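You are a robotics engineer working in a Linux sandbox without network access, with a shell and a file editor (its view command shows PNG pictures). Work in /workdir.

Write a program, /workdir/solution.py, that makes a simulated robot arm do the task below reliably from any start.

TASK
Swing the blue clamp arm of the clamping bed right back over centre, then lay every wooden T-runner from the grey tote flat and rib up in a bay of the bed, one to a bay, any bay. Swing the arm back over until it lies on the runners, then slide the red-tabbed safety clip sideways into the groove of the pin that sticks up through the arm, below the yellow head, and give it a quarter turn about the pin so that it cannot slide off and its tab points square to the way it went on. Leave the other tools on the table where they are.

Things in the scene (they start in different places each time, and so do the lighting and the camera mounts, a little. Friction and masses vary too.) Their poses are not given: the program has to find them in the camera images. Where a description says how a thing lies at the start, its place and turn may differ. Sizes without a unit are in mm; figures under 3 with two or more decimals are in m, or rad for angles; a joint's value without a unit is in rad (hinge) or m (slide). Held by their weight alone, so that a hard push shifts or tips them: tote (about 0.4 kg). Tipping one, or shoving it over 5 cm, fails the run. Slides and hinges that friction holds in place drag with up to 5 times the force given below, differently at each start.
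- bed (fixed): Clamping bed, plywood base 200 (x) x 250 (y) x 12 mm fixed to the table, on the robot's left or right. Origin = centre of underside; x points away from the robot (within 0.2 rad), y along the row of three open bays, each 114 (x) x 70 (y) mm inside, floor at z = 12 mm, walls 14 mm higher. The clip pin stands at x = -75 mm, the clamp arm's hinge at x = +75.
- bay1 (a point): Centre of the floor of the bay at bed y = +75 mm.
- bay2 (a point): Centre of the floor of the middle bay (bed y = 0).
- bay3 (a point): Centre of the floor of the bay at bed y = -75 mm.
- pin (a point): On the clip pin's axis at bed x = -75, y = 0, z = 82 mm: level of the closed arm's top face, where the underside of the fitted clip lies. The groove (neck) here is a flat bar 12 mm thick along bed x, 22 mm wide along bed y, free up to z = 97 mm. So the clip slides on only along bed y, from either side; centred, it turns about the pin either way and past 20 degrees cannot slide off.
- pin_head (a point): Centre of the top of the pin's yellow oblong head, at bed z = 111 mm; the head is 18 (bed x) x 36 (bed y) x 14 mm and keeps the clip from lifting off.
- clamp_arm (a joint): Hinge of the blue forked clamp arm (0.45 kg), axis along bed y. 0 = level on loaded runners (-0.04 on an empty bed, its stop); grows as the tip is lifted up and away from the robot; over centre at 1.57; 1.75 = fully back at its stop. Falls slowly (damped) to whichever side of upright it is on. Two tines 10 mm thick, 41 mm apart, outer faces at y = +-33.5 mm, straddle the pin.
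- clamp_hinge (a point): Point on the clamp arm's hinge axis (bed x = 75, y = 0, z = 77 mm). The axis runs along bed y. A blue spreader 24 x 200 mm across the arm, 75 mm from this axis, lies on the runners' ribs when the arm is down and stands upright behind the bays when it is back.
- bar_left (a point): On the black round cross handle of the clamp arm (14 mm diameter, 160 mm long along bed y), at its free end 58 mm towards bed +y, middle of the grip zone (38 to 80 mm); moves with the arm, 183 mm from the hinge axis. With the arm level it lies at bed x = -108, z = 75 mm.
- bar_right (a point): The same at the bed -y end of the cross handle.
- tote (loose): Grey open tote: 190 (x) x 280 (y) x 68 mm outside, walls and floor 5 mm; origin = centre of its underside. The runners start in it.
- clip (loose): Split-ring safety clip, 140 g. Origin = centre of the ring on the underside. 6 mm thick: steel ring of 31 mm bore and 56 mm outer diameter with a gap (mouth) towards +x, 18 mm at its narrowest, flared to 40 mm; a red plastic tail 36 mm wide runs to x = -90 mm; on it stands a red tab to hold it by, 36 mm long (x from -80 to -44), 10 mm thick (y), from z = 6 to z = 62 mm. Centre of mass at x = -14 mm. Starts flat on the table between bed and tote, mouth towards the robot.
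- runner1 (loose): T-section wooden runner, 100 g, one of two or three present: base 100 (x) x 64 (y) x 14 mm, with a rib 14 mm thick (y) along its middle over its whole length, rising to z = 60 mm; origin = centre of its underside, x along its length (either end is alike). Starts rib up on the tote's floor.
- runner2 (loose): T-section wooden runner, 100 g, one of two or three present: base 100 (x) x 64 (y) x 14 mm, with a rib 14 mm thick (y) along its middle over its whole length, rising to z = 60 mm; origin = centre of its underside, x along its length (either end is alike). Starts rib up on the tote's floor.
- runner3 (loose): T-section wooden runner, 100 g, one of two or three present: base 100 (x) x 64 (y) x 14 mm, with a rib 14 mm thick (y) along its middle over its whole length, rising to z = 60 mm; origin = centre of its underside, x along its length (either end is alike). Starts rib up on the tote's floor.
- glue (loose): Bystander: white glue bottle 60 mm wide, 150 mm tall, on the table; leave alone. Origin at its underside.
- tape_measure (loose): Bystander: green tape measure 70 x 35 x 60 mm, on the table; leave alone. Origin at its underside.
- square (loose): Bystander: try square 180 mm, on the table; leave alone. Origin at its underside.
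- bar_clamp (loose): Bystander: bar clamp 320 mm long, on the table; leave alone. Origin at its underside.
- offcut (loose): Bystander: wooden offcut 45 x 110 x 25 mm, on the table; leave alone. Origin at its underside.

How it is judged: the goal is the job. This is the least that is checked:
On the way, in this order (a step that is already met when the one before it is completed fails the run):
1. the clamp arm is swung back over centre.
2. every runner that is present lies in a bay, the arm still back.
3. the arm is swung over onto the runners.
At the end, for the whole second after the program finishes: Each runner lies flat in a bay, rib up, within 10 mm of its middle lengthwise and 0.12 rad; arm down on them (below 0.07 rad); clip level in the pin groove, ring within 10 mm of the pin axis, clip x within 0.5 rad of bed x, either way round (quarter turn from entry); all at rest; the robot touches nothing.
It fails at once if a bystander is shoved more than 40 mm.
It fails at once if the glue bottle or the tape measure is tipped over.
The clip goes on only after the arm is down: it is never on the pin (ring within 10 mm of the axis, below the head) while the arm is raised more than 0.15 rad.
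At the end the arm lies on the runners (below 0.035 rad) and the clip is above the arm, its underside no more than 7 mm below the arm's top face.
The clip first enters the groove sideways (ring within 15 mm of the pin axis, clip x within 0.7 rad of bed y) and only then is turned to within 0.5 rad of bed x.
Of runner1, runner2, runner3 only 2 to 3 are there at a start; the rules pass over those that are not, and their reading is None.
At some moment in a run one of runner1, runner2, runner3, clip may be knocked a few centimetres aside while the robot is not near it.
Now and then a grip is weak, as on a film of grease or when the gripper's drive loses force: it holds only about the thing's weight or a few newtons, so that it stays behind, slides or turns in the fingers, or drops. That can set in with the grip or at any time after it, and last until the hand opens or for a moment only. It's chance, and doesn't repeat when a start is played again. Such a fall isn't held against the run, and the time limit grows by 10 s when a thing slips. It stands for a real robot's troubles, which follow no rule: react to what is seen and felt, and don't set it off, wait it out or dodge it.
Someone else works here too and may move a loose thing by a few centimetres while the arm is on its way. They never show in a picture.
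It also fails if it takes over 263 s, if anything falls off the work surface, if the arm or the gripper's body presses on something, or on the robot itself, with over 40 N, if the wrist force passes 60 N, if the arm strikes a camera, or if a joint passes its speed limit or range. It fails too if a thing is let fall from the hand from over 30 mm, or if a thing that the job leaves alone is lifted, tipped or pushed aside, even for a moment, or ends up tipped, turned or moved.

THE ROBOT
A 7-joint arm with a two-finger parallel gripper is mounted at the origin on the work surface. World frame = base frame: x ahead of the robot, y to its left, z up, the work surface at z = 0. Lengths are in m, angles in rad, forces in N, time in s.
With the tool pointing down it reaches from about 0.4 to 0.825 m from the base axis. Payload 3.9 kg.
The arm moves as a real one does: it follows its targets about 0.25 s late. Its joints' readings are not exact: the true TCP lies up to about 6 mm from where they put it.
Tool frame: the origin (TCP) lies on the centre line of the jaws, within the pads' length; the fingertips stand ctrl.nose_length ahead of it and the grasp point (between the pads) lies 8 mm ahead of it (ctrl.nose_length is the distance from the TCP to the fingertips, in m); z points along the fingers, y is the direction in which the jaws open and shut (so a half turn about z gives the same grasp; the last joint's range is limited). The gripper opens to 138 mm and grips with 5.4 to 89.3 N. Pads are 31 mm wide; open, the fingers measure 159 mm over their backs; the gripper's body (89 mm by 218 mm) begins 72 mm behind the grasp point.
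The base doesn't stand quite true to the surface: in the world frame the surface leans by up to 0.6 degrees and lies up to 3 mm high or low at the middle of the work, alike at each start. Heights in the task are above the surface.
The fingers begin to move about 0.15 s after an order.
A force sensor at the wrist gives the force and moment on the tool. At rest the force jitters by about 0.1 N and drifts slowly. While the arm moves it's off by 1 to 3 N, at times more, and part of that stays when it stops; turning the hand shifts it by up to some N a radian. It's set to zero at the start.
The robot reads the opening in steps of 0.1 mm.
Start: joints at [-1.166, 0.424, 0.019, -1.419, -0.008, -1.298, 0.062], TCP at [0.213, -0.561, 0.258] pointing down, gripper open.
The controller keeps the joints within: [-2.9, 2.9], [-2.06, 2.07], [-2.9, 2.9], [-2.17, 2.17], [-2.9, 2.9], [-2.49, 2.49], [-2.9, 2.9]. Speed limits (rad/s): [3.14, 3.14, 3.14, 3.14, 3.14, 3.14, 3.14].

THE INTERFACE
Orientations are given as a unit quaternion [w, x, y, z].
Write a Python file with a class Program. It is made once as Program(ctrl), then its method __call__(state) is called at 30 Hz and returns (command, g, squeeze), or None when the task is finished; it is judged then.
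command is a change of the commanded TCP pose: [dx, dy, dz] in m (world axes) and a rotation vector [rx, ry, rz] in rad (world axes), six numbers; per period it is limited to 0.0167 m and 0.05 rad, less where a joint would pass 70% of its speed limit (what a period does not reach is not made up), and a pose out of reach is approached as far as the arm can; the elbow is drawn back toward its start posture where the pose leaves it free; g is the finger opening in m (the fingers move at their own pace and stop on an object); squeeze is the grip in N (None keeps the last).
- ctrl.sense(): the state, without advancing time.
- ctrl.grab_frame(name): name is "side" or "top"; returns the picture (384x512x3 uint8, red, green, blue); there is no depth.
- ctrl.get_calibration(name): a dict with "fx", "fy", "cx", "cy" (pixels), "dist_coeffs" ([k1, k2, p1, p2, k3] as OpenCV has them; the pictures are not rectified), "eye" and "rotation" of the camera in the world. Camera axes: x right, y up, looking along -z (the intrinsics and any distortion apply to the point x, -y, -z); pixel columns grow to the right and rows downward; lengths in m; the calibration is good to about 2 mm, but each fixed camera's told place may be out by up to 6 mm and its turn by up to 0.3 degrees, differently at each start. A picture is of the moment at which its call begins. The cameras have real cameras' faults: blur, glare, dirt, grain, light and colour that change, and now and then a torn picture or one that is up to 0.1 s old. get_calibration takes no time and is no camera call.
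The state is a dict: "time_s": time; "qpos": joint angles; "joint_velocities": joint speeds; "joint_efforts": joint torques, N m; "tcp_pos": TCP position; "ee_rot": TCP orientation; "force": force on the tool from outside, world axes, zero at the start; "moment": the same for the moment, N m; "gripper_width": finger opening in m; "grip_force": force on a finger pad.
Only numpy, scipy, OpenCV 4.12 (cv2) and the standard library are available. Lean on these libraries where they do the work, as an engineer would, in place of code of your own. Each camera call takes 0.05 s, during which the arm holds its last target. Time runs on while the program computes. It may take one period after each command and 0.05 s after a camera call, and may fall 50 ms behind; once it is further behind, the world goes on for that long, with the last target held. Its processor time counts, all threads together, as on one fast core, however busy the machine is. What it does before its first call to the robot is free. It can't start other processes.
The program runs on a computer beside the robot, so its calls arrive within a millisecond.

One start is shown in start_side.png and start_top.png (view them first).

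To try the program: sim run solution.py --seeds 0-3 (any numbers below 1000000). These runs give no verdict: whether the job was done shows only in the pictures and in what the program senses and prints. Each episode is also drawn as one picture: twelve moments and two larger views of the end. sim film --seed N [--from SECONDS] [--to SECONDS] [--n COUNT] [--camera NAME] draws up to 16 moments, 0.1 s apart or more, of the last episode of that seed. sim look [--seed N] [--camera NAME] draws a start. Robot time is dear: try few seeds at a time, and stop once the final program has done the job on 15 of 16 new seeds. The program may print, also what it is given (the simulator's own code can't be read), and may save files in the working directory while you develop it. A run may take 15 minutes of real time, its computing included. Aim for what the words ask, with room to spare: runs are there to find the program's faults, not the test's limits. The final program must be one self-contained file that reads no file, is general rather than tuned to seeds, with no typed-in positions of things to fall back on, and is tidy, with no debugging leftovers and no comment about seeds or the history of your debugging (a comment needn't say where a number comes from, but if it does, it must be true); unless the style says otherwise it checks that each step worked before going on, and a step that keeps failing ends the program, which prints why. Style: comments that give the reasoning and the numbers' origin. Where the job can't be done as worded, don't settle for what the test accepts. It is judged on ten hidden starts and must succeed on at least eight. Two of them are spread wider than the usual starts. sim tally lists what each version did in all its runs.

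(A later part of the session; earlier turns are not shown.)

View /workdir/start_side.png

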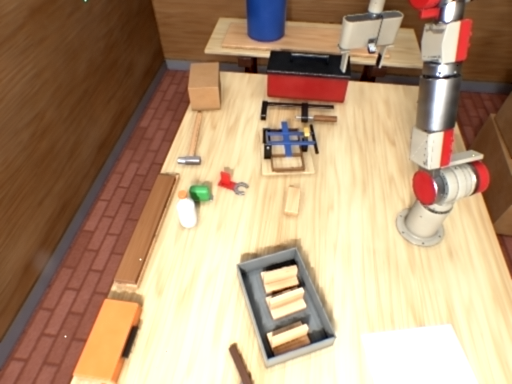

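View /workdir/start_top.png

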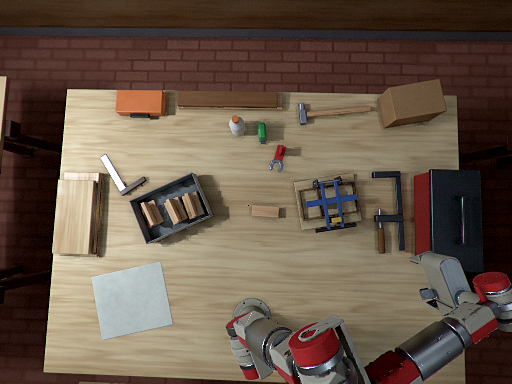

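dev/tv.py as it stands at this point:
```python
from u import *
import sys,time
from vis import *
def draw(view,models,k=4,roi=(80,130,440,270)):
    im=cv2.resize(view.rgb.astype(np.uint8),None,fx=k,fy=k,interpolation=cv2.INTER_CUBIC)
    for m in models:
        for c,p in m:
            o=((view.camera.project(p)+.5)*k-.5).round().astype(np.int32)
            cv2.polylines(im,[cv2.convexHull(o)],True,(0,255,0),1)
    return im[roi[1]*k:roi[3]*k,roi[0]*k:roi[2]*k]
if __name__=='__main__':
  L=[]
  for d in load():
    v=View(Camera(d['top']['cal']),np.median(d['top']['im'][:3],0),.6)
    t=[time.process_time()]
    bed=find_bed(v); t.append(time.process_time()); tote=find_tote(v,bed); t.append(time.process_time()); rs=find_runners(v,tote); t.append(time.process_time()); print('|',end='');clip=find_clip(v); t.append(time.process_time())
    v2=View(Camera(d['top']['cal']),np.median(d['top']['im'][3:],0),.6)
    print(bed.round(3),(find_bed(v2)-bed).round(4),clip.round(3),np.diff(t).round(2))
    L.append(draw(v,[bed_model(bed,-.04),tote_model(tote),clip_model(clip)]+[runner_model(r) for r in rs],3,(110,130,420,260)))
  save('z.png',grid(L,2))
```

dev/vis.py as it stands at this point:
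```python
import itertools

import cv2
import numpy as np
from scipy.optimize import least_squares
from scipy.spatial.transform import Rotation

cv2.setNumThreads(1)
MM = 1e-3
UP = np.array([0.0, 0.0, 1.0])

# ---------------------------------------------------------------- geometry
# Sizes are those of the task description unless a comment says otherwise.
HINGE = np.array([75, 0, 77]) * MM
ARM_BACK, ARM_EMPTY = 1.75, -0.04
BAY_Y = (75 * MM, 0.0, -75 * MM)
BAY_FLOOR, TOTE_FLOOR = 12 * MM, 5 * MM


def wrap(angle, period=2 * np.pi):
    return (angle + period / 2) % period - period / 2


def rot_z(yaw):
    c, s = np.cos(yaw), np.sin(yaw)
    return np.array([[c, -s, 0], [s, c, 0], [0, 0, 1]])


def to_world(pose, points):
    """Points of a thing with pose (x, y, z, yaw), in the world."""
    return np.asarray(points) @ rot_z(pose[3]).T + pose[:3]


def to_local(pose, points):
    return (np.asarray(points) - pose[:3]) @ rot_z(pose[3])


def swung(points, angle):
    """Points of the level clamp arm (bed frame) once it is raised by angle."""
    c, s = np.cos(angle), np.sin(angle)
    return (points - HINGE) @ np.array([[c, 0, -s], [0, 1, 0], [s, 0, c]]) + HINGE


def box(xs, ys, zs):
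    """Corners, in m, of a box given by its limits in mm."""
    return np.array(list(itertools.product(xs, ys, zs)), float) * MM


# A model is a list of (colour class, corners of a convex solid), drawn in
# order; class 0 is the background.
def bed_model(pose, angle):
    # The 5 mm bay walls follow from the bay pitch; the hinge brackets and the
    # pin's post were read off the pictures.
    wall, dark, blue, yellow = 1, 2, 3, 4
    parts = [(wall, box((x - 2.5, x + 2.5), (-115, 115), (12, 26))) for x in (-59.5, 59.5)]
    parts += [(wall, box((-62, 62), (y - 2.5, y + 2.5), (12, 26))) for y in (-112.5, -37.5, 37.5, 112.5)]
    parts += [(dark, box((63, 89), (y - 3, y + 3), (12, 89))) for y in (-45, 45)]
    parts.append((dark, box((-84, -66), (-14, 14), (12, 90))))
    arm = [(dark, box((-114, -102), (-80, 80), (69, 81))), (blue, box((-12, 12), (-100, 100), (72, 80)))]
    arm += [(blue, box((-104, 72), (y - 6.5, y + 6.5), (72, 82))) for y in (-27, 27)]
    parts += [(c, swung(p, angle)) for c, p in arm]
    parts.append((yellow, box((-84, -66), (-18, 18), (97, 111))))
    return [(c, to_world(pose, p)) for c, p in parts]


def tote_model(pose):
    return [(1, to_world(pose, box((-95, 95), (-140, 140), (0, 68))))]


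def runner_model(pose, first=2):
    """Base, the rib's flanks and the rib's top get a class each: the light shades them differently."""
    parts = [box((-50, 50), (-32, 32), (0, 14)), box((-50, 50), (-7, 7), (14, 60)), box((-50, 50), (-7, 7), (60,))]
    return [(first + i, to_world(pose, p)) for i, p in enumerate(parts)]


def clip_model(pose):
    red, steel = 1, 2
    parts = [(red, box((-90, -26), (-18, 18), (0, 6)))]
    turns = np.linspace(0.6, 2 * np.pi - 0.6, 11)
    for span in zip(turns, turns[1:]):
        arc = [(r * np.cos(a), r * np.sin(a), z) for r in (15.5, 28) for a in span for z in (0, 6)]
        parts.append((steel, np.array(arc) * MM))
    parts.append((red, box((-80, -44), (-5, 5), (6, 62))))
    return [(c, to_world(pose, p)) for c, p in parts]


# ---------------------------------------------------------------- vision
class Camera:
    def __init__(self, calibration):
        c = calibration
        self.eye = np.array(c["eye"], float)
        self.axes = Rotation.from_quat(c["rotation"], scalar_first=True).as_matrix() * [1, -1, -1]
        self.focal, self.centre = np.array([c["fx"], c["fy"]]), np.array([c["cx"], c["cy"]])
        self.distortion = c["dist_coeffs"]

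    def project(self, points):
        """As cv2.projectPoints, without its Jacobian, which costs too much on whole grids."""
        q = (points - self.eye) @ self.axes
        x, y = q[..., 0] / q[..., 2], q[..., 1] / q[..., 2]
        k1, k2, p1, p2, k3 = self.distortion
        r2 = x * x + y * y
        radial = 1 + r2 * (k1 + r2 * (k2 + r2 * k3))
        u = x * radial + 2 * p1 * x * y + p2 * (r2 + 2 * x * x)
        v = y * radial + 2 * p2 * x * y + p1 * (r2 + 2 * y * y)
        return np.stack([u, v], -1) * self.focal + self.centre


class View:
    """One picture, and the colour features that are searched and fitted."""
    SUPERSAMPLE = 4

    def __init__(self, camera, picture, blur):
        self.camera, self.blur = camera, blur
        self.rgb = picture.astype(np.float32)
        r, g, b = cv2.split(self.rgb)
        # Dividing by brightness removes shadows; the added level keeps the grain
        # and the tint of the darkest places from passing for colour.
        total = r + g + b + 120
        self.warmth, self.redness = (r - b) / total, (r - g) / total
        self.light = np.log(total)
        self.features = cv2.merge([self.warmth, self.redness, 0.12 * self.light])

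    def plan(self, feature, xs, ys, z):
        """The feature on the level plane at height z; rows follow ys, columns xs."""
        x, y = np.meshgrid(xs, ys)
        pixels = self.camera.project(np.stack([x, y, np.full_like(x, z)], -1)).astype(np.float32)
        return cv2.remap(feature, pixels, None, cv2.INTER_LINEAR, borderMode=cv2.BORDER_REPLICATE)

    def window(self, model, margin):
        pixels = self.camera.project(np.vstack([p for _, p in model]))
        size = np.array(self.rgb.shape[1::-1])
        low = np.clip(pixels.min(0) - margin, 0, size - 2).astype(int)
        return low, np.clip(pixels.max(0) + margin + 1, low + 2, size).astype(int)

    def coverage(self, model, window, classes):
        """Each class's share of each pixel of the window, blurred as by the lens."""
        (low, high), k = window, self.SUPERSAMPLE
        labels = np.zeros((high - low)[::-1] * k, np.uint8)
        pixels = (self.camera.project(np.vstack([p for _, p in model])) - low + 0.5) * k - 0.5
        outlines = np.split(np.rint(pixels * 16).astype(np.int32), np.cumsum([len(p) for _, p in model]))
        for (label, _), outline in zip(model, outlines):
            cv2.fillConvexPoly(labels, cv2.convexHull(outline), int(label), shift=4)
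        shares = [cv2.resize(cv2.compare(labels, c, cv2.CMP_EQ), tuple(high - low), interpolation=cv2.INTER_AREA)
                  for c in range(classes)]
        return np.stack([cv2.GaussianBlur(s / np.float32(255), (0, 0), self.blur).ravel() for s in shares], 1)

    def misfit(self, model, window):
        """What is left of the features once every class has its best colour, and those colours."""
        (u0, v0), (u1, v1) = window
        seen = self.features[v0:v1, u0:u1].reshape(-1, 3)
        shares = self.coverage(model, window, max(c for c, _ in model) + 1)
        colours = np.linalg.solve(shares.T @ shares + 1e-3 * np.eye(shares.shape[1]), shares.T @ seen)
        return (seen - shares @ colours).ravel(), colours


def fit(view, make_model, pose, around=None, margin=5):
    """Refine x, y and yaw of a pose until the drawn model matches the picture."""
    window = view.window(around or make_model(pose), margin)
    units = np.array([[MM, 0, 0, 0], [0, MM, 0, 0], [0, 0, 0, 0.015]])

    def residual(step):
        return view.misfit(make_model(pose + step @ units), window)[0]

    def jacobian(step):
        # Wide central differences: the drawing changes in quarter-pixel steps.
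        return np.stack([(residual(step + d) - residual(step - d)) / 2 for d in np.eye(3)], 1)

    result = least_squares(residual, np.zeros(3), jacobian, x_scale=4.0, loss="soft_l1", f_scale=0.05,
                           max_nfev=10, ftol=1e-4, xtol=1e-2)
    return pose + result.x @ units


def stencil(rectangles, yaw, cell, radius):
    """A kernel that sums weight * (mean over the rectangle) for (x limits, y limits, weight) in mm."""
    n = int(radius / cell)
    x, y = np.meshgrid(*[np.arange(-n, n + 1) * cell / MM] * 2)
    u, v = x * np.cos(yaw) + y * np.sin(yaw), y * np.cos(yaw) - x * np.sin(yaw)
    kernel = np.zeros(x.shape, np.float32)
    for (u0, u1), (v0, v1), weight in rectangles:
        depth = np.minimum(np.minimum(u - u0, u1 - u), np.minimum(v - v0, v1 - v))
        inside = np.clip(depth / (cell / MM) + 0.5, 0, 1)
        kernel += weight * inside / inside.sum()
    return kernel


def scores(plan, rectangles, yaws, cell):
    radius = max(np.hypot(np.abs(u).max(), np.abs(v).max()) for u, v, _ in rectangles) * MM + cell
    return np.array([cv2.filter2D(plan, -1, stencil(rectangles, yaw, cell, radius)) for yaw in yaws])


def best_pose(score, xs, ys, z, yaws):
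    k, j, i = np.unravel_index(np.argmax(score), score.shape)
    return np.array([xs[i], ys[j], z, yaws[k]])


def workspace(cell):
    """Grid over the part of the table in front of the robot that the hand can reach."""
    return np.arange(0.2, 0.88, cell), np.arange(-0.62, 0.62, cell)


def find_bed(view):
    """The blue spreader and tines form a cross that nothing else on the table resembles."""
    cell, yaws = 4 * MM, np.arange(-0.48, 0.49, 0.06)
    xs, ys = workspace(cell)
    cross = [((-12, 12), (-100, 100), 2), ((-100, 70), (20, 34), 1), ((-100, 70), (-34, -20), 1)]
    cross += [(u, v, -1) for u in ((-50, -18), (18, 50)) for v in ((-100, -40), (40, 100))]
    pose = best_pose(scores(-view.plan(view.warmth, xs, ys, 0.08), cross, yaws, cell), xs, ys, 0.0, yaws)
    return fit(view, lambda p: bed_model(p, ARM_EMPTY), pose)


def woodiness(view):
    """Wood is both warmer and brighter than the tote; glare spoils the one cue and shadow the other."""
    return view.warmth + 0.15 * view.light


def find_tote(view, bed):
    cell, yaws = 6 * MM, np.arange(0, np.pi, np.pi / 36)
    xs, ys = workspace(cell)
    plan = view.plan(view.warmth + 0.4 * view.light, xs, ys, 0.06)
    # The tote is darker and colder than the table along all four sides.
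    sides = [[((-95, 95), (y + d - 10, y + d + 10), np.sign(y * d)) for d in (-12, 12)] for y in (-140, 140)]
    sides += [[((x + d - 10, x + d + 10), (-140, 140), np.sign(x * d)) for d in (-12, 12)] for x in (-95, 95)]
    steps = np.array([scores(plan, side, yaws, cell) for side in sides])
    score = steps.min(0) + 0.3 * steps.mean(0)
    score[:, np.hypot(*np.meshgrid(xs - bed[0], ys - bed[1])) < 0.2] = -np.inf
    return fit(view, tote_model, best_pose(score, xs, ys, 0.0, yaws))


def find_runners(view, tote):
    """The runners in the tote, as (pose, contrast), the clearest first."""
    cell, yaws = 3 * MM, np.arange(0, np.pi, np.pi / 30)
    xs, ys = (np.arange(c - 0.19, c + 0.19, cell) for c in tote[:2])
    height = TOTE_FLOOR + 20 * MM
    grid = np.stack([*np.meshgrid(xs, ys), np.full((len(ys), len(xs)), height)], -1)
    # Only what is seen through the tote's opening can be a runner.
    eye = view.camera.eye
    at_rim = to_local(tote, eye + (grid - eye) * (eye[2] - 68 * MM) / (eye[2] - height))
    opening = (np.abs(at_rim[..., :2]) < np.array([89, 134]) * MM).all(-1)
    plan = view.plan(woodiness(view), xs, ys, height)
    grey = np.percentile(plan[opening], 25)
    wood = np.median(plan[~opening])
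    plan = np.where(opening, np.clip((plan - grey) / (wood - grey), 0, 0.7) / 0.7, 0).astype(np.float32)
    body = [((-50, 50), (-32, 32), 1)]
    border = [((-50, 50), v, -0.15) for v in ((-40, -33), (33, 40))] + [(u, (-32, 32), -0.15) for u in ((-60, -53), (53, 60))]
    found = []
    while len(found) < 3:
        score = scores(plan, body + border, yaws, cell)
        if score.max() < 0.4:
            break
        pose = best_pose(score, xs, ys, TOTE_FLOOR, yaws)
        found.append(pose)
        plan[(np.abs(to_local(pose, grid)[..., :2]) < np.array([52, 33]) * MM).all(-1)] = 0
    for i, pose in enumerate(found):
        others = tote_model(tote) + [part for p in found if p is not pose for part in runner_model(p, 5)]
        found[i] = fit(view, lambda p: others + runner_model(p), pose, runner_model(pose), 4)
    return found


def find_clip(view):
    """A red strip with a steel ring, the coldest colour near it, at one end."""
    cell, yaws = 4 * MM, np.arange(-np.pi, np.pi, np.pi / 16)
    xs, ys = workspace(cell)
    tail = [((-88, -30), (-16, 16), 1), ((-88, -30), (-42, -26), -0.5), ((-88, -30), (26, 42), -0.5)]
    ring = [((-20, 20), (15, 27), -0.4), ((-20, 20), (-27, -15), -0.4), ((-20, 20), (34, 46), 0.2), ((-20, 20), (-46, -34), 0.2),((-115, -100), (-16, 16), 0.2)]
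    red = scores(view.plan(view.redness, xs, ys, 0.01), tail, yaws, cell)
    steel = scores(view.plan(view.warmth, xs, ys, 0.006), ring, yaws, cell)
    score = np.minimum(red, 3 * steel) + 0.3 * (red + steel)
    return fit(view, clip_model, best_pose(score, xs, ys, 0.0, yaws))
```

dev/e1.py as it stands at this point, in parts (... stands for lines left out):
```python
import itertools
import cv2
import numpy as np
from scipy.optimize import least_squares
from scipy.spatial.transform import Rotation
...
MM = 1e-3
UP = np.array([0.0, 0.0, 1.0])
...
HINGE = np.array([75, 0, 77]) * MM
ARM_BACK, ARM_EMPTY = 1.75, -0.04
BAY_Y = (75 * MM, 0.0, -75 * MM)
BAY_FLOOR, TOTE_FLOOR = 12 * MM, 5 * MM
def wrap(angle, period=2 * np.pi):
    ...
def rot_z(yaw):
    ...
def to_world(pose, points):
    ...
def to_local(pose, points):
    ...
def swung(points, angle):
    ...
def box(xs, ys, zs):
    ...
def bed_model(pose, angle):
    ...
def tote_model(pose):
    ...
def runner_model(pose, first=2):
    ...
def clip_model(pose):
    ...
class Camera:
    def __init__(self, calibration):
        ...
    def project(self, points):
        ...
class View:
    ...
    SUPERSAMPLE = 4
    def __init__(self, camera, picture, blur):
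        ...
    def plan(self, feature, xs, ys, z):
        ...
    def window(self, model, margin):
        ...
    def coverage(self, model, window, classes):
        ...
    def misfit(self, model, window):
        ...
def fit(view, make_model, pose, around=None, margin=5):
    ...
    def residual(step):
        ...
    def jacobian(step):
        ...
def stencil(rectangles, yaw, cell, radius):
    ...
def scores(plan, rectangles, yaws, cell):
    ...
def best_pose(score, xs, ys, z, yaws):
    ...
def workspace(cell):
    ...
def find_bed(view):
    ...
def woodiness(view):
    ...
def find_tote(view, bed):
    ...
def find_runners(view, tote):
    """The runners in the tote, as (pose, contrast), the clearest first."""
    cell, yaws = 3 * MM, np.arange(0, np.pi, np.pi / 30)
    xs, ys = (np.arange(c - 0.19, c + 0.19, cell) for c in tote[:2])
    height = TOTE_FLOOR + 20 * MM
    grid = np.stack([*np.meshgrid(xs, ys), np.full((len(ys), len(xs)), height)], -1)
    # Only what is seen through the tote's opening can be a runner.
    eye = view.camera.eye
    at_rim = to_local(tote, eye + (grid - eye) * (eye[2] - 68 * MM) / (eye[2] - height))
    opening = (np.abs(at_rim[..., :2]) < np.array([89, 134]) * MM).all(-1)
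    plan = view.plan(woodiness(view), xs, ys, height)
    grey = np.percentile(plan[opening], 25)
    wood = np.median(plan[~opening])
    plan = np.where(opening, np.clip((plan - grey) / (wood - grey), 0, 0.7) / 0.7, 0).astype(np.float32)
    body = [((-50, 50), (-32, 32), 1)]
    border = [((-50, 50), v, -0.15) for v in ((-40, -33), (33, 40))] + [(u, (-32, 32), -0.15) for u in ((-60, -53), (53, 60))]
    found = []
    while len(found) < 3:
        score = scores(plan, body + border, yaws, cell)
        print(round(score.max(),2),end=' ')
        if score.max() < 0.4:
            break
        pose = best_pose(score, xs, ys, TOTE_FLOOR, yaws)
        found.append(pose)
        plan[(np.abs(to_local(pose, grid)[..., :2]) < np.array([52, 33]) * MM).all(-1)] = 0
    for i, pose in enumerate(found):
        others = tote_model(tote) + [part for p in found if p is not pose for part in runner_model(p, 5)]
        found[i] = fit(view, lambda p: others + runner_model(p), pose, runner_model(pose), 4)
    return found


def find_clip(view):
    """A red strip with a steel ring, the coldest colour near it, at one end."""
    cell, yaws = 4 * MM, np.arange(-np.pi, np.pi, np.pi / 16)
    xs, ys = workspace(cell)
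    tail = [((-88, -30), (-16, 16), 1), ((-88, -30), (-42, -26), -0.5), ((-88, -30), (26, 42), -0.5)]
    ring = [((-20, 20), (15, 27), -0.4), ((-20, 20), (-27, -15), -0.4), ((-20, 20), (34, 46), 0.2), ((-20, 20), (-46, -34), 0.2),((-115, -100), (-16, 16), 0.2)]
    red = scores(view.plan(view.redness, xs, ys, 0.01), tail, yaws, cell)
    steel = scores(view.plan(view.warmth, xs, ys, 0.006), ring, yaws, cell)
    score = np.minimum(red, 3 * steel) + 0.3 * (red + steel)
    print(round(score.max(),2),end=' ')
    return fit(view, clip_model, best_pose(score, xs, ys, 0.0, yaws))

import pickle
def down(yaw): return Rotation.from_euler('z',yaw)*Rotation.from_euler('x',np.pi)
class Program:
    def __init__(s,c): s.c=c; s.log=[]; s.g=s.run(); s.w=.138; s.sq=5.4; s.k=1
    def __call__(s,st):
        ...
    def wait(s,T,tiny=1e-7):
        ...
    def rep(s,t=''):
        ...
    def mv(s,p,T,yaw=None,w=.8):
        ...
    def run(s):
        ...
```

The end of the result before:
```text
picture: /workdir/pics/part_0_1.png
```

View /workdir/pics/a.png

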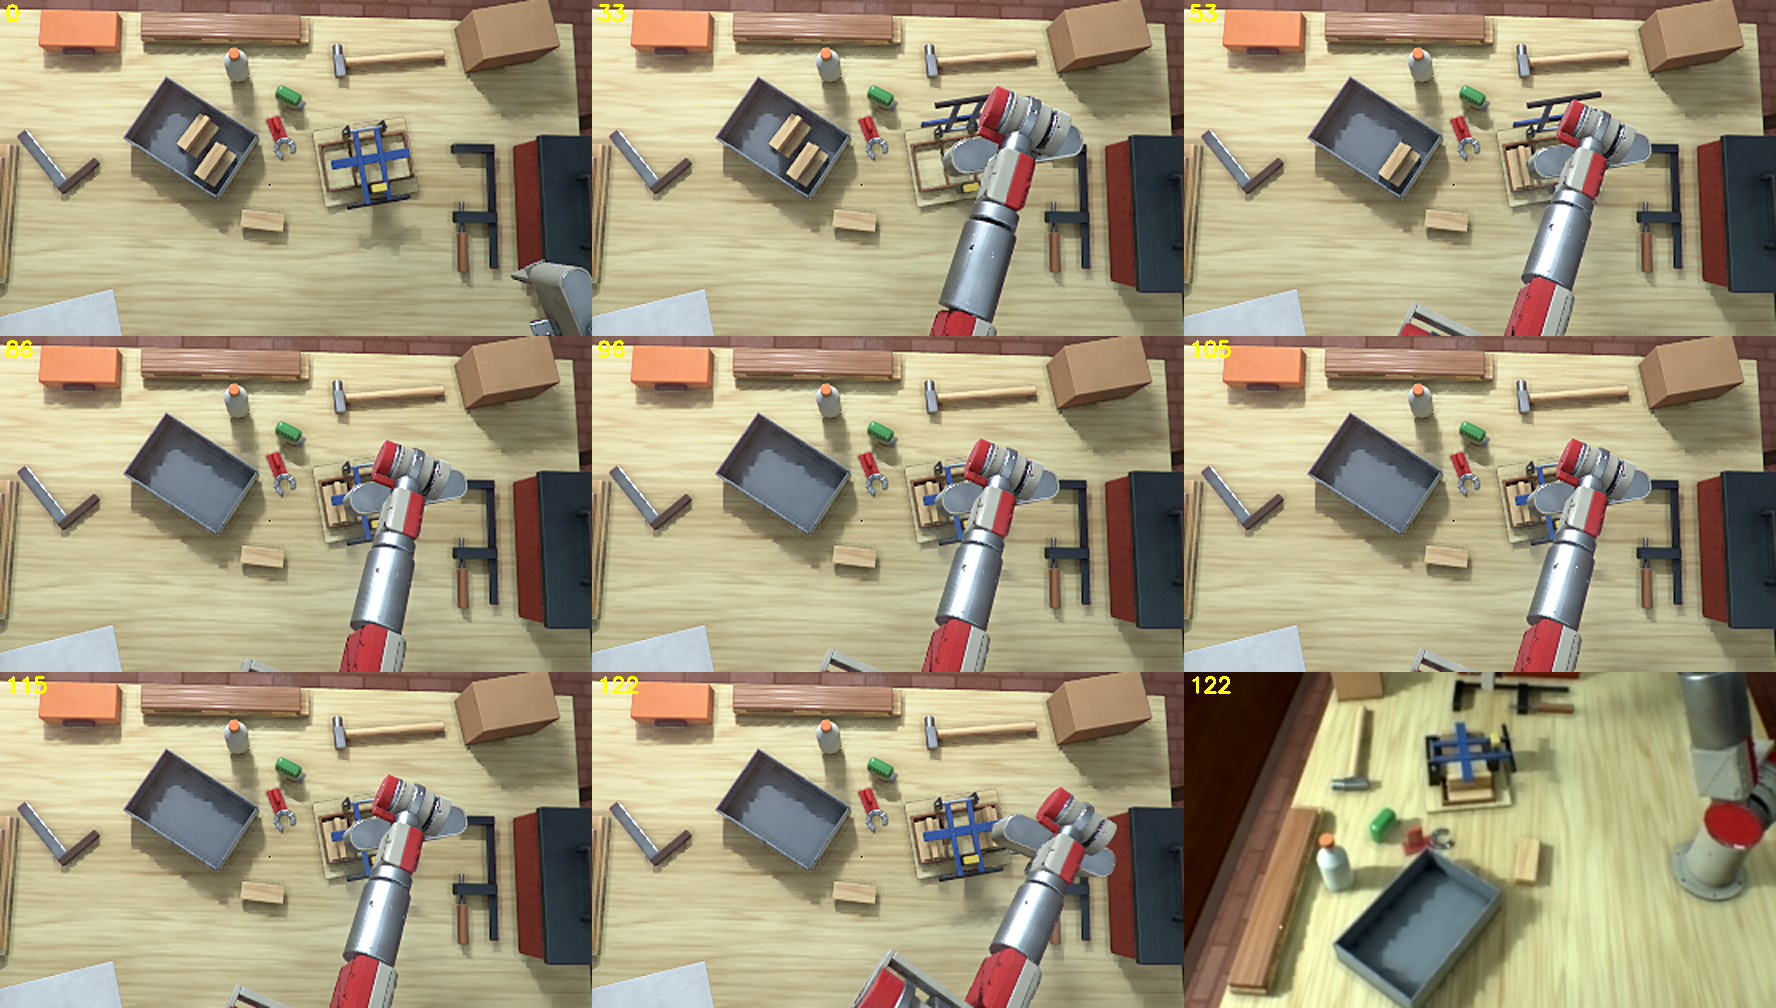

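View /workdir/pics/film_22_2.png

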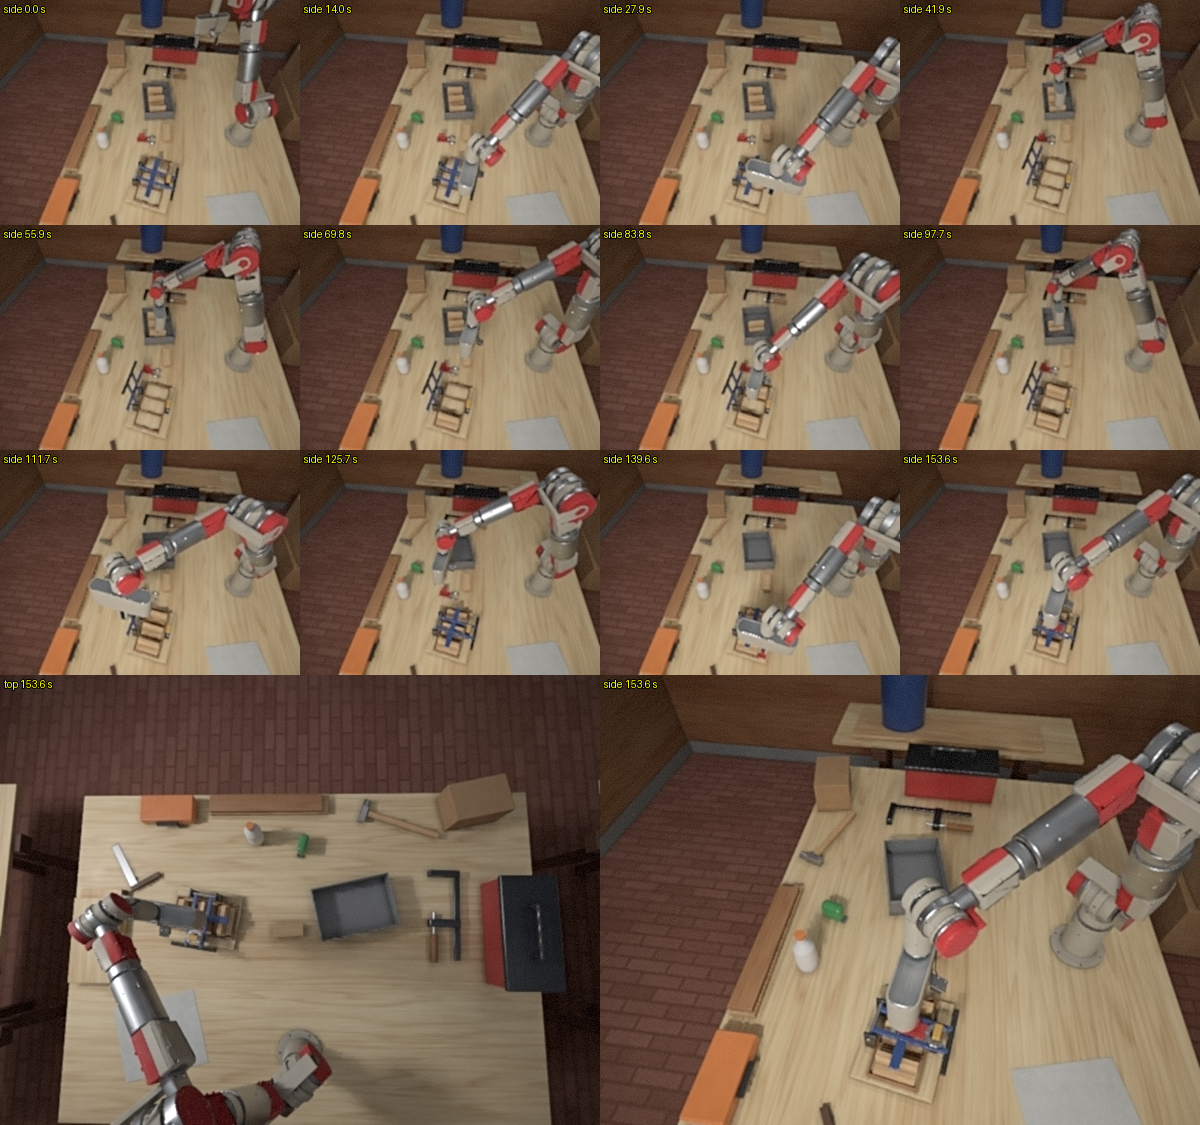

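```bash
cd /workdir/dev; python3 - <<'E'
s=open('vis.py').read()
def rep(a,b):
    global s
    assert s.count(a)==1,(a,s.count(a)); s=s.replace(a,b)
rep('''        self.warmth, self.redness = (r - b) / total, (r - g) / total
        self.light = np.log(total)
        self.features = cv2.merge([self.warmth, self.redness, 0.12 * self.light])''','''        self.redness, self.yellowness = (r - g) / total, (g - b) / total
        self.warmth = self.redness + self.yellowness
        self.light = np.log(total)
        self.features = cv2.merge([self.redness, 2 * self.yellowness, 0.1 * self.light])''')
a=s.index('    def misfit('); b=s.index('    def jacobian')
s=s[:a].rstrip()+'''


def fit(view, make_model, pose, around=None):
    """Refine x, y and yaw of a pose until the drawn model, with the best colour per class, matches the picture."""
    model = make_model(pose)
    window = (u0, v0), (u1, v1) = view.window(around or model, 5)
    classes = max(c for c, _ in model) + 1
    # Only pixels near an outline count, so shadows and clutter further off have no say.
    mixed = view.coverage(model, window, classes).max(1).reshape(v1 - v0, u1 - u0) < 0.9
    near = cv2.dilate(mixed.astype(np.uint8), np.ones((7, 7))).ravel() > 0
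    seen = view.features[v0:v1, u0:u1].reshape(-1, 3)[near]
    units = np.array([[MM, 0, 0, 0], [0, MM, 0, 0], [0, 0, 0, 0.015]])

    def residual(step):
        shares = view.coverage(make_model(pose + step @ units), window, classes)[near]
        colours = np.linalg.solve(shares.T @ shares + 1e-3 * np.eye(classes), shares.T @ seen)
        return (seen - shares @ colours).ravel()

'''+s[b:]
rep("x_scale=4.0, loss","bounds=(-15, 15), x_scale=4.0,\n                           loss")
rep("f_scale=0.05,\n                           max_nfev","f_scale=0.05, max_nfev")
a=s.index('def woodiness'); b=s.index('def find_tote')
s=s[:a]+s[b:]
rep("view.plan(view.warmth + 0.4 * view.light, xs, ys, 0.06)","view.plan(view.yellowness + 0.08 * view.light, xs, ys, 0.06)")
rep("view.plan(woodiness(view), xs, ys, height)","view.plan(view.yellowness + 0.02 * view.light, xs, ys, height)")
rep("pose, runner_model(pose), 4)","pose, runner_model(pose))")
rep("        if score.max() < 0.4:","        print(round(score.max(),2),end=' ')\n        if score.max() < 0.4:")
open('vis.py','w').write(s)
E
OMP_NUM_THREADS=1 python3 tv.py
cat > t3.py <<'E'
from tv import *
for f in sorted(glob.glob('../data/r_*.pkl')):
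    d=pickle.load(open(f,'rb')); print(f); tote=None
    for t,n,im in d['V'][:-2]:
        if n!='top': continue
        v=View(Camera(d['cal']['top']),im,.6)
        if tote is None: tote=find_tote(v,d['seen'])
        t2=fit(v,tote_model,tote); r=find_runners(v,t2); print(round(t),((t2-tote)*1e3).round(1),[x[[0,1,3]].round(3).tolist() for x in r])
E
OMP_NUM_THREADS=1 python3 t3.py
```

View /workdir/pics/z.png

```text
0.9 0.9 0.07 |[ 0.534  0.181  0.    -0.197] [ 0.0001  0.      0.     -0.0009] [ 0.484 -0.073  0.    -3.001] [0.46 1.32 0.6  0.89]
0.94 0.94 0.16 |[ 0.544 -0.25   0.     0.179] [ 0.      0.      0.     -0.0001] [ 0.576 -0.037  0.    -2.744] [0.46 1.43 0.7  0.91]
0.92 0.92 0.74 |[ 0.523 -0.25   0.     0.032] [ 0.      0.      0.     -0.0001] [ 0.588  0.026  0.    -2.899] [0.35 1.02 0.66 1.14]
0.86 0.85 0.83 |[ 0.477  0.351  0.    -0.166] [0.0002 0.     0.     0.0008] [ 0.508  0.102  0.    -3.059] [0.31 0.91 0.51 0.93]
0.92 0.9 0.89 |[ 0.52   0.335  0.    -0.17 ] [-0.     -0.      0.      0.0001] [ 0.635 -0.028  0.    -3.177] [0.26 1.03 0.65 1.07]
0.91 0.86 0.21 |[ 0.516 -0.184  0.    -0.09 ] [-0.      0.      0.     -0.0018] [ 0.55   0.054  0.    -3.088] [0.41 1.03 0.53 1.35]
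0.83 0.77 0.18 |[ 0.452  0.319  0.    -0.047] [ 0.     -0.0001  0.     -0.0002] [ 0.474  0.079  0.    -3.109] [0.29 1.11 0.8  1.01]
0.92 0.91 0.9 |[0.53  0.343 0.    0.115] [0.0001 0.0001 0.     0.0015] [ 0.512 -0.011  0.    -2.817] [0.36 1.   0.76 0.83]
0.89 0.87 0.26 |[ 0.507 -0.343  0.    -0.11 ] [ 0.     -0.      0.     -0.0009] [ 0.638 -0.104  0.    -3.08 ] [0.38 0.98 0.57 0.86]
0.75 0.75 0.71 |[ 0.441 -0.326  0.     0.105] [-0.0001  0.      0.      0.0019] [ 0.486  0.084  0.    -3.104] [0.35 1.07 0.71 1.07]
0.89 0.89 0.88 |[ 0.527  0.258  0.    -0.14 ] [-0.     -0.0001  0.     -0.0012] [ 0.581 -0.086  0.    -3.195] [0.36 1.11 0.67 0.77]
0.87 0.81 0.32 |[ 0.517  0.319  0.    -0.188] [0.     0.0001 0.     0.0004] [0.483 0.019 0.    2.903] [0.34 1.01 0.62 1.03]
../data/r_39848_4533.pkl
0.86 0.85 0.83 0 [-0.  0.  0. -0.] [[0.518, -0.192, 0.283], [0.501, -0.107, 0.201], [0.536, -0.273, 0.198]]
0.85 0.84 0.8 35 [0.4 0.1 0.  0.3] [[0.536, -0.274, 0.202], [0.518, -0.191, 0.3], [0.5, -0.108, 0.196]]
0.85 0.84 0.84 49 [0. 0. 0. 0.] [[0.518, -0.192, 0.283], [0.501, -0.111, 0.184], [0.535, -0.274, 0.193]]
0.86 0.84 0.19 68 [0. 0. 0. 0.] [[0.535, -0.273, 0.196], [0.518, -0.191, 0.291]]
0.83 0.2 88 [0.4 0.1 0.  0.3] [[0.518, -0.191, 0.28]]
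0.18 123 [ 0.3 -0.1  0.   0.3] []
../data/r_40066_1666.pkl
0.94 0.94 0.16 0 [-0.  -0.   0.  -0.2] [[0.53, 0.142, 2.55], [0.605, 0.189, 2.525]]
0.94 0.94 0.16 33 [-0.  -0.   0.  -0.1] [[0.53, 0.142, 2.558], [0.605, 0.189, 2.521]]
0.94 0.14 53 [-0.  -0.   0.  -0.1] [[0.53, 0.142, 2.557]]
0.13 86 [-0.  -0.   0.  -0.1] []
0.12 96 [-0.  -0.   0.  -0.1] []
0.13 105 [-0.  -0.   0.  -0.1] []
0.13 115 [-0.  -0.   0.  -0.1] []
../data/r_40125_3749.pkl
0.9 0.9 0.07 0 [ 0. -0.  0.  0.] [[0.57, -0.36, 1.658], [0.57, -0.219, 0.06]]
0.9 0.9 0.07 33 [ 0. -0.  0.  0.] [[0.57, -0.219, 0.056], [0.57, -0.36, 1.656]]
0.87 0.06 52 [0. 0. 0. 0.] [[0.529, -0.352, 1.717]]
0.89 0.06 67 [0. 0. 0. 0.] [[0.53, -0.351, 1.711]]
0.06 101 [-0.8 -0.4  0.  -5.5] []
0.06 111 [-0.8 -0.3  0.  -5.4] []
0.06 121 [-0.8 -0.3  0.  -5.4] []
0.06 130 [-0.8 -0.3  0.  -5.3] []
../data/r_42730_4912.pkl
0.92 0.92 0.74 0 [-0.  -0.   0.  -0.2] [[0.435, 0.128, 0.26], [0.433, 0.222, 0.244], [0.398, 0.316, 2.0]]
0.91 0.91 0.75 32 [-1.4  1.6  0.   6. ] [[0.433, 0.223, 0.238], [0.435, 0.129, 0.258], [0.413, 0.307, 0.194]]
0.91 0.74 0.45 51 [-1.3  1.7  0.   6.1] [[0.435, 0.129, 0.265], [0.413, 0.307, 0.205], [0.368, 0.329, 0.176]]
0.73 0.66 0.31 69 [-1.3  1.8  0.   5.4] [[0.391, 0.316, 1.875], [0.453, 0.332, 1.725]]
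0.74 0.46 0.39 80 [-2.   2.9  0.  -1.9] [[0.413, 0.309, 0.192], [0.367, 0.331, 0.157]]
0.73 0.66 0.32 90 [-2.5  3.2  0.  -3.8] [[0.39, 0.318, 1.851], [0.452, 0.333, 1.699]]
0.73 0.46 0.38 101 [-2.7  3.3  0.  -4.5] [[0.413, 0.309, 0.185], [0.364, 0.331, 0.168]]
```

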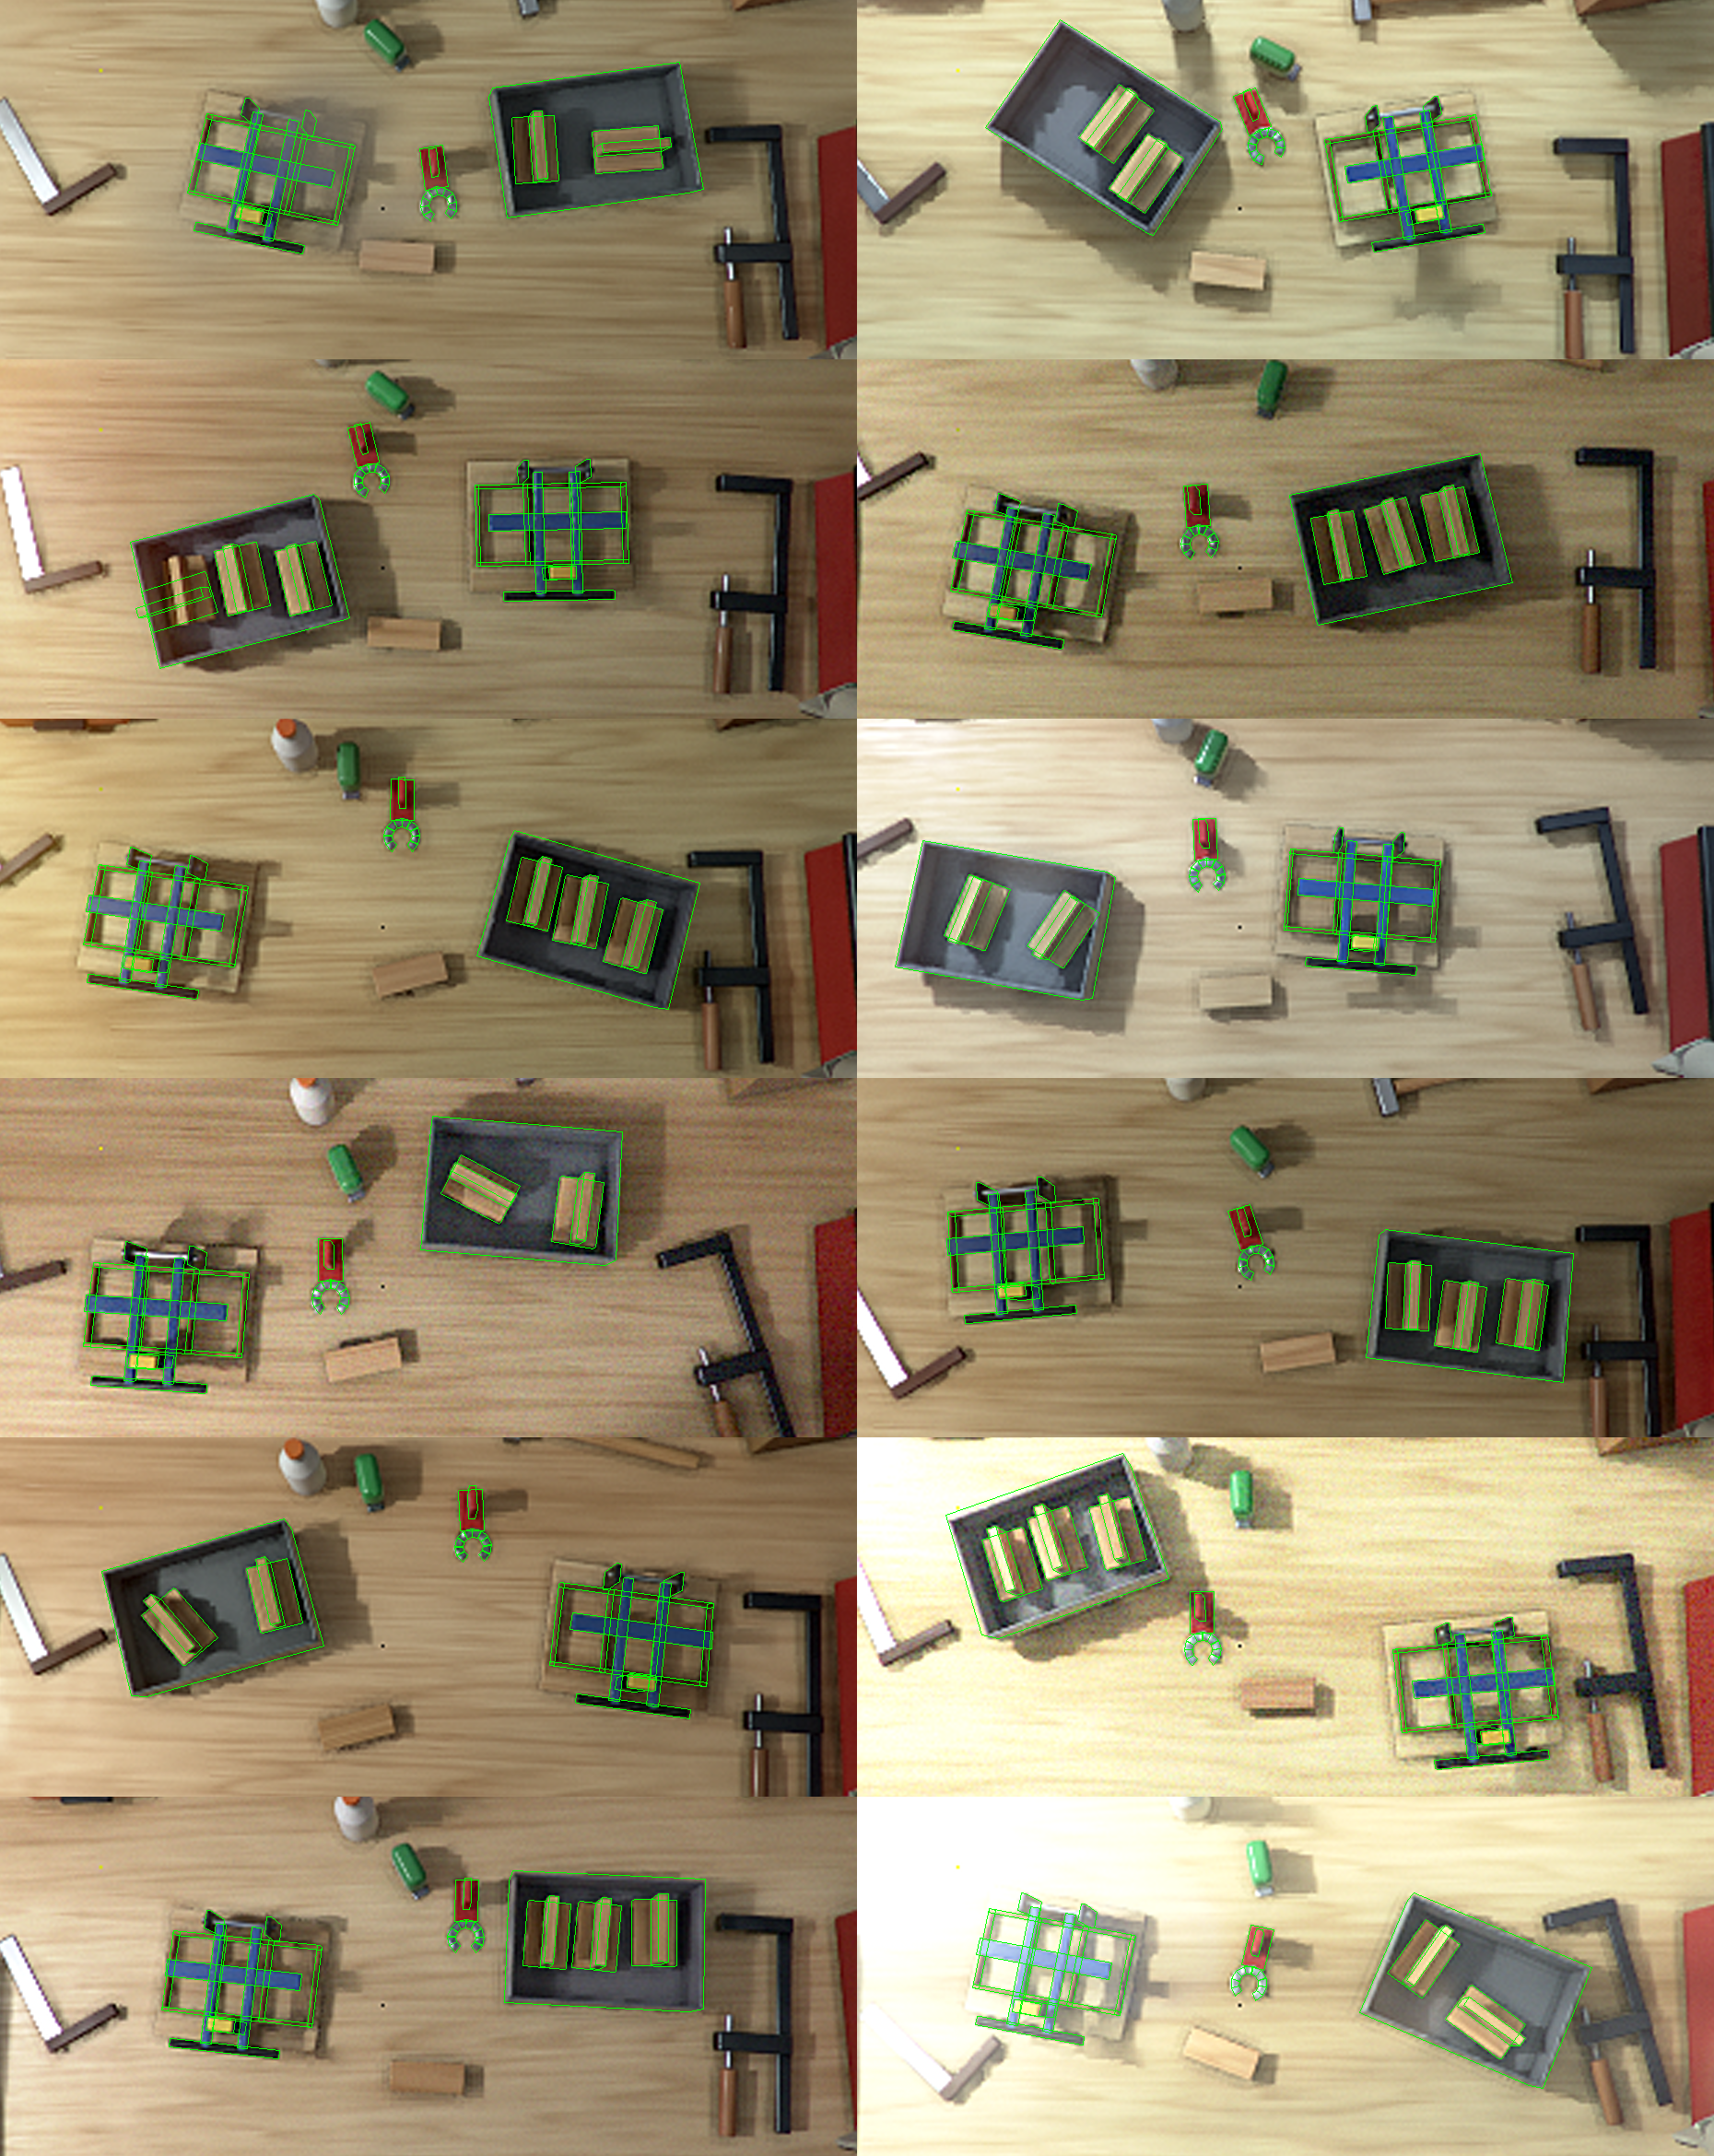

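```bash
cd /workdir/dev; cat > drop_tail.py <<'E'

import pickle
_P=Program
class Program(_P):
    def snap(s,lab):
        s.V.append((lab,{n:s.look(n).rgb.astype(np.uint8) for n in ('top','side')}))
        pickle.dump(dict(V=s.V,cal={n: s.ctrl.get_calibration(n) for n in ('top','side')}),open('/workdir/data/d_%s.pkl'%s.tag,'wb'))
    def run(s):
        e = s.ctrl.get_calibration('top')['eye']; s.tag = '%d_%d' % (e[0]*1e5, -e[1]*1e5); print(s.tag)
        rng=np.random.default_rng(int(e[0]*1e6)); s.V=[]; h=s.hand; s.snap(None); home=h.tip.copy(); hy=h.yaw
        view = s.look(); s.seen_bed = find_bed(view); s.bed = s.seen_bed.copy(); h.opening = 0.0
        clip=find_clip(view)
        yield from h.move((to_world(s.bed, [-75 * MM, 0, TRAVEL_Z]), s.bed[3]))
        yield from h.wait(0.8); s.tote = find_tote(view, s.seen_bed); rs=find_runners(view,s.tote); yield from h.wait(0.2); h.adopt()
        yield from s.feel_pin(); yield from s.swing_back()
        for k in range(len(rs)+1):
            yield from s.clear_view()
            try:
                if k<len(rs):
                    r=find_runners(s.look(),s.tote)[0]; r[3] = s.bed[3] + wrap(r[3] - s.bed[3], np.pi)
                    yield from s.pick(to_world(s.in_reach(r),60*MM*UP),r[3],14*MM,28*MM,40*MM)
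                else:
                    yield from s.pick(to_world(s.in_reach(clip),[-.062,0,.062]),s.bed[3] + wrap(clip[3] - s.bed[3], np.pi),10*MM,28*MM,40*MM)
                g=s.travel(to_world(s.bed,[0,BAY_Y[rng.integers(3)],.07]),s.bed[3],s.bed[2]+.157)
                n=rng.integers(35,130)
                for i,c in enumerate(g):
                    if i==n: h.holding=False; h.opening=.018; at=h.tip.copy()
                    yield c
                    if i==n+12: break
                else: h.holding=False; h.opening=.03; at=h.tip.copy()
                yield from h.relax(); print('drop',at.round(3))
            except Failed as f: print(f); at=h.tip.copy()
            yield from h.rise(TRAVEL_Z); yield from s.travel(home,hy); s.snap(dict(at=at,clip=k==len(rs),yaw=s.bed[3]))
E
sed -i '/print(round/d' vis.py; cat vis.py ctl.py drop_tail.py > drop.py; cd ..; sim run dev/drop.py --seeds 20-23
```

```text
seed 20: ran (112.61 s, 3.94 s of it while the program computed)
  peaks (forces smoothed over 0.04 s; joint_speed as a share of its limit): {'wrist_N': 14.84, 'joint_speed': 0.44}; upsets: ['clip was moved 26 mm at 20.6 s']
  printed:
    39970_2073
      19.7 s  touch moved the bed by [-4.3  4.1 -6.4] mm
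      30.6 s  arm back
      39.4 s  top 4.3
    drop [ 0.551 -0.262  0.08 ]
      60.6 s  top 5.5
    it slipped out of the fingers
      79.8 s  top 5.6
    drop [ 0.534 -0.134  0.152]
      98.8 s  top 2.7
    drop [ 0.554 -0.335  0.066]
seed 21: ran (125.37 s, 3.97 s of it while the program computed)
  peaks (forces smoothed over 0.04 s; joint_speed as a share of its limit): {'wrist_N': 18.18, 'joint_speed': 0.41}; upsets: ['runner1 knocked at 46.0 s']
  printed:
    42684_2464
      21.8 s  touch moved the bed by [ -7.9 -11.7  -0.5] mm
      32.5 s  arm back
      41.2 s  top -3.7
    drop [0.42  0.108 0.159]
      64.5 s  top -3.0
    drop [0.43  0.08  0.158]
      87.7 s  top -4.8
    drop [0.42  0.09  0.159]
     110.7 s  top -2.1
    drop [0.457 0.271 0.161]
seed 22: ran (92.26 s, 2.84 s of it while the program computed)
  peaks (forces smoothed over 0.04 s; joint_speed as a share of its limit): {'wrist_N': 20.03, 'joint_speed': 0.4}
  printed:
    39568_4647
      19.0 s  touch moved the bed by [ 0.9  0.1 -5.5] mm
      29.7 s  arm back
      38.8 s  top 4.7
    drop [0.555 0.162 0.154]
      58.9 s  top 5.3
    drop [ 0.545 -0.335  0.138]
      79.2 s  top 3.3
    drop [ 0.54  -0.188  0.065]
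seed 23: ran (73.72 s, 3.33 s of it while the program computed)
  peaks (forces smoothed over 0.04 s; joint_speed as a share of its limit): {'wrist_N': 55.1, 'joint_speed': 0.4}; upsets: ['clip was moved 27 mm at 4.2 s', 'clip knocked at 31.8 s']
  printed:
    40755_5372
      21.2 s  touch moved the bed by [-4.5 -1.5 -0.9] mm
      31.9 s  arm back
      40.6 s  top -4.1
    drop [0.524 0.317 0.159]
      64.9 s  top -3.4
    the hand ran into something
    Stopped: the hand ran into something
seed 20 drawn, picture: /workdir/pics/film_26_20.png
seed 21 drawn, picture: /workdir/pics/film_26_21.png
seed 22 drawn, picture: /workdir/pics/film_26_22.png
seed 23 drawn, picture: /workdir/pics/film_26_23.png
4 run
```

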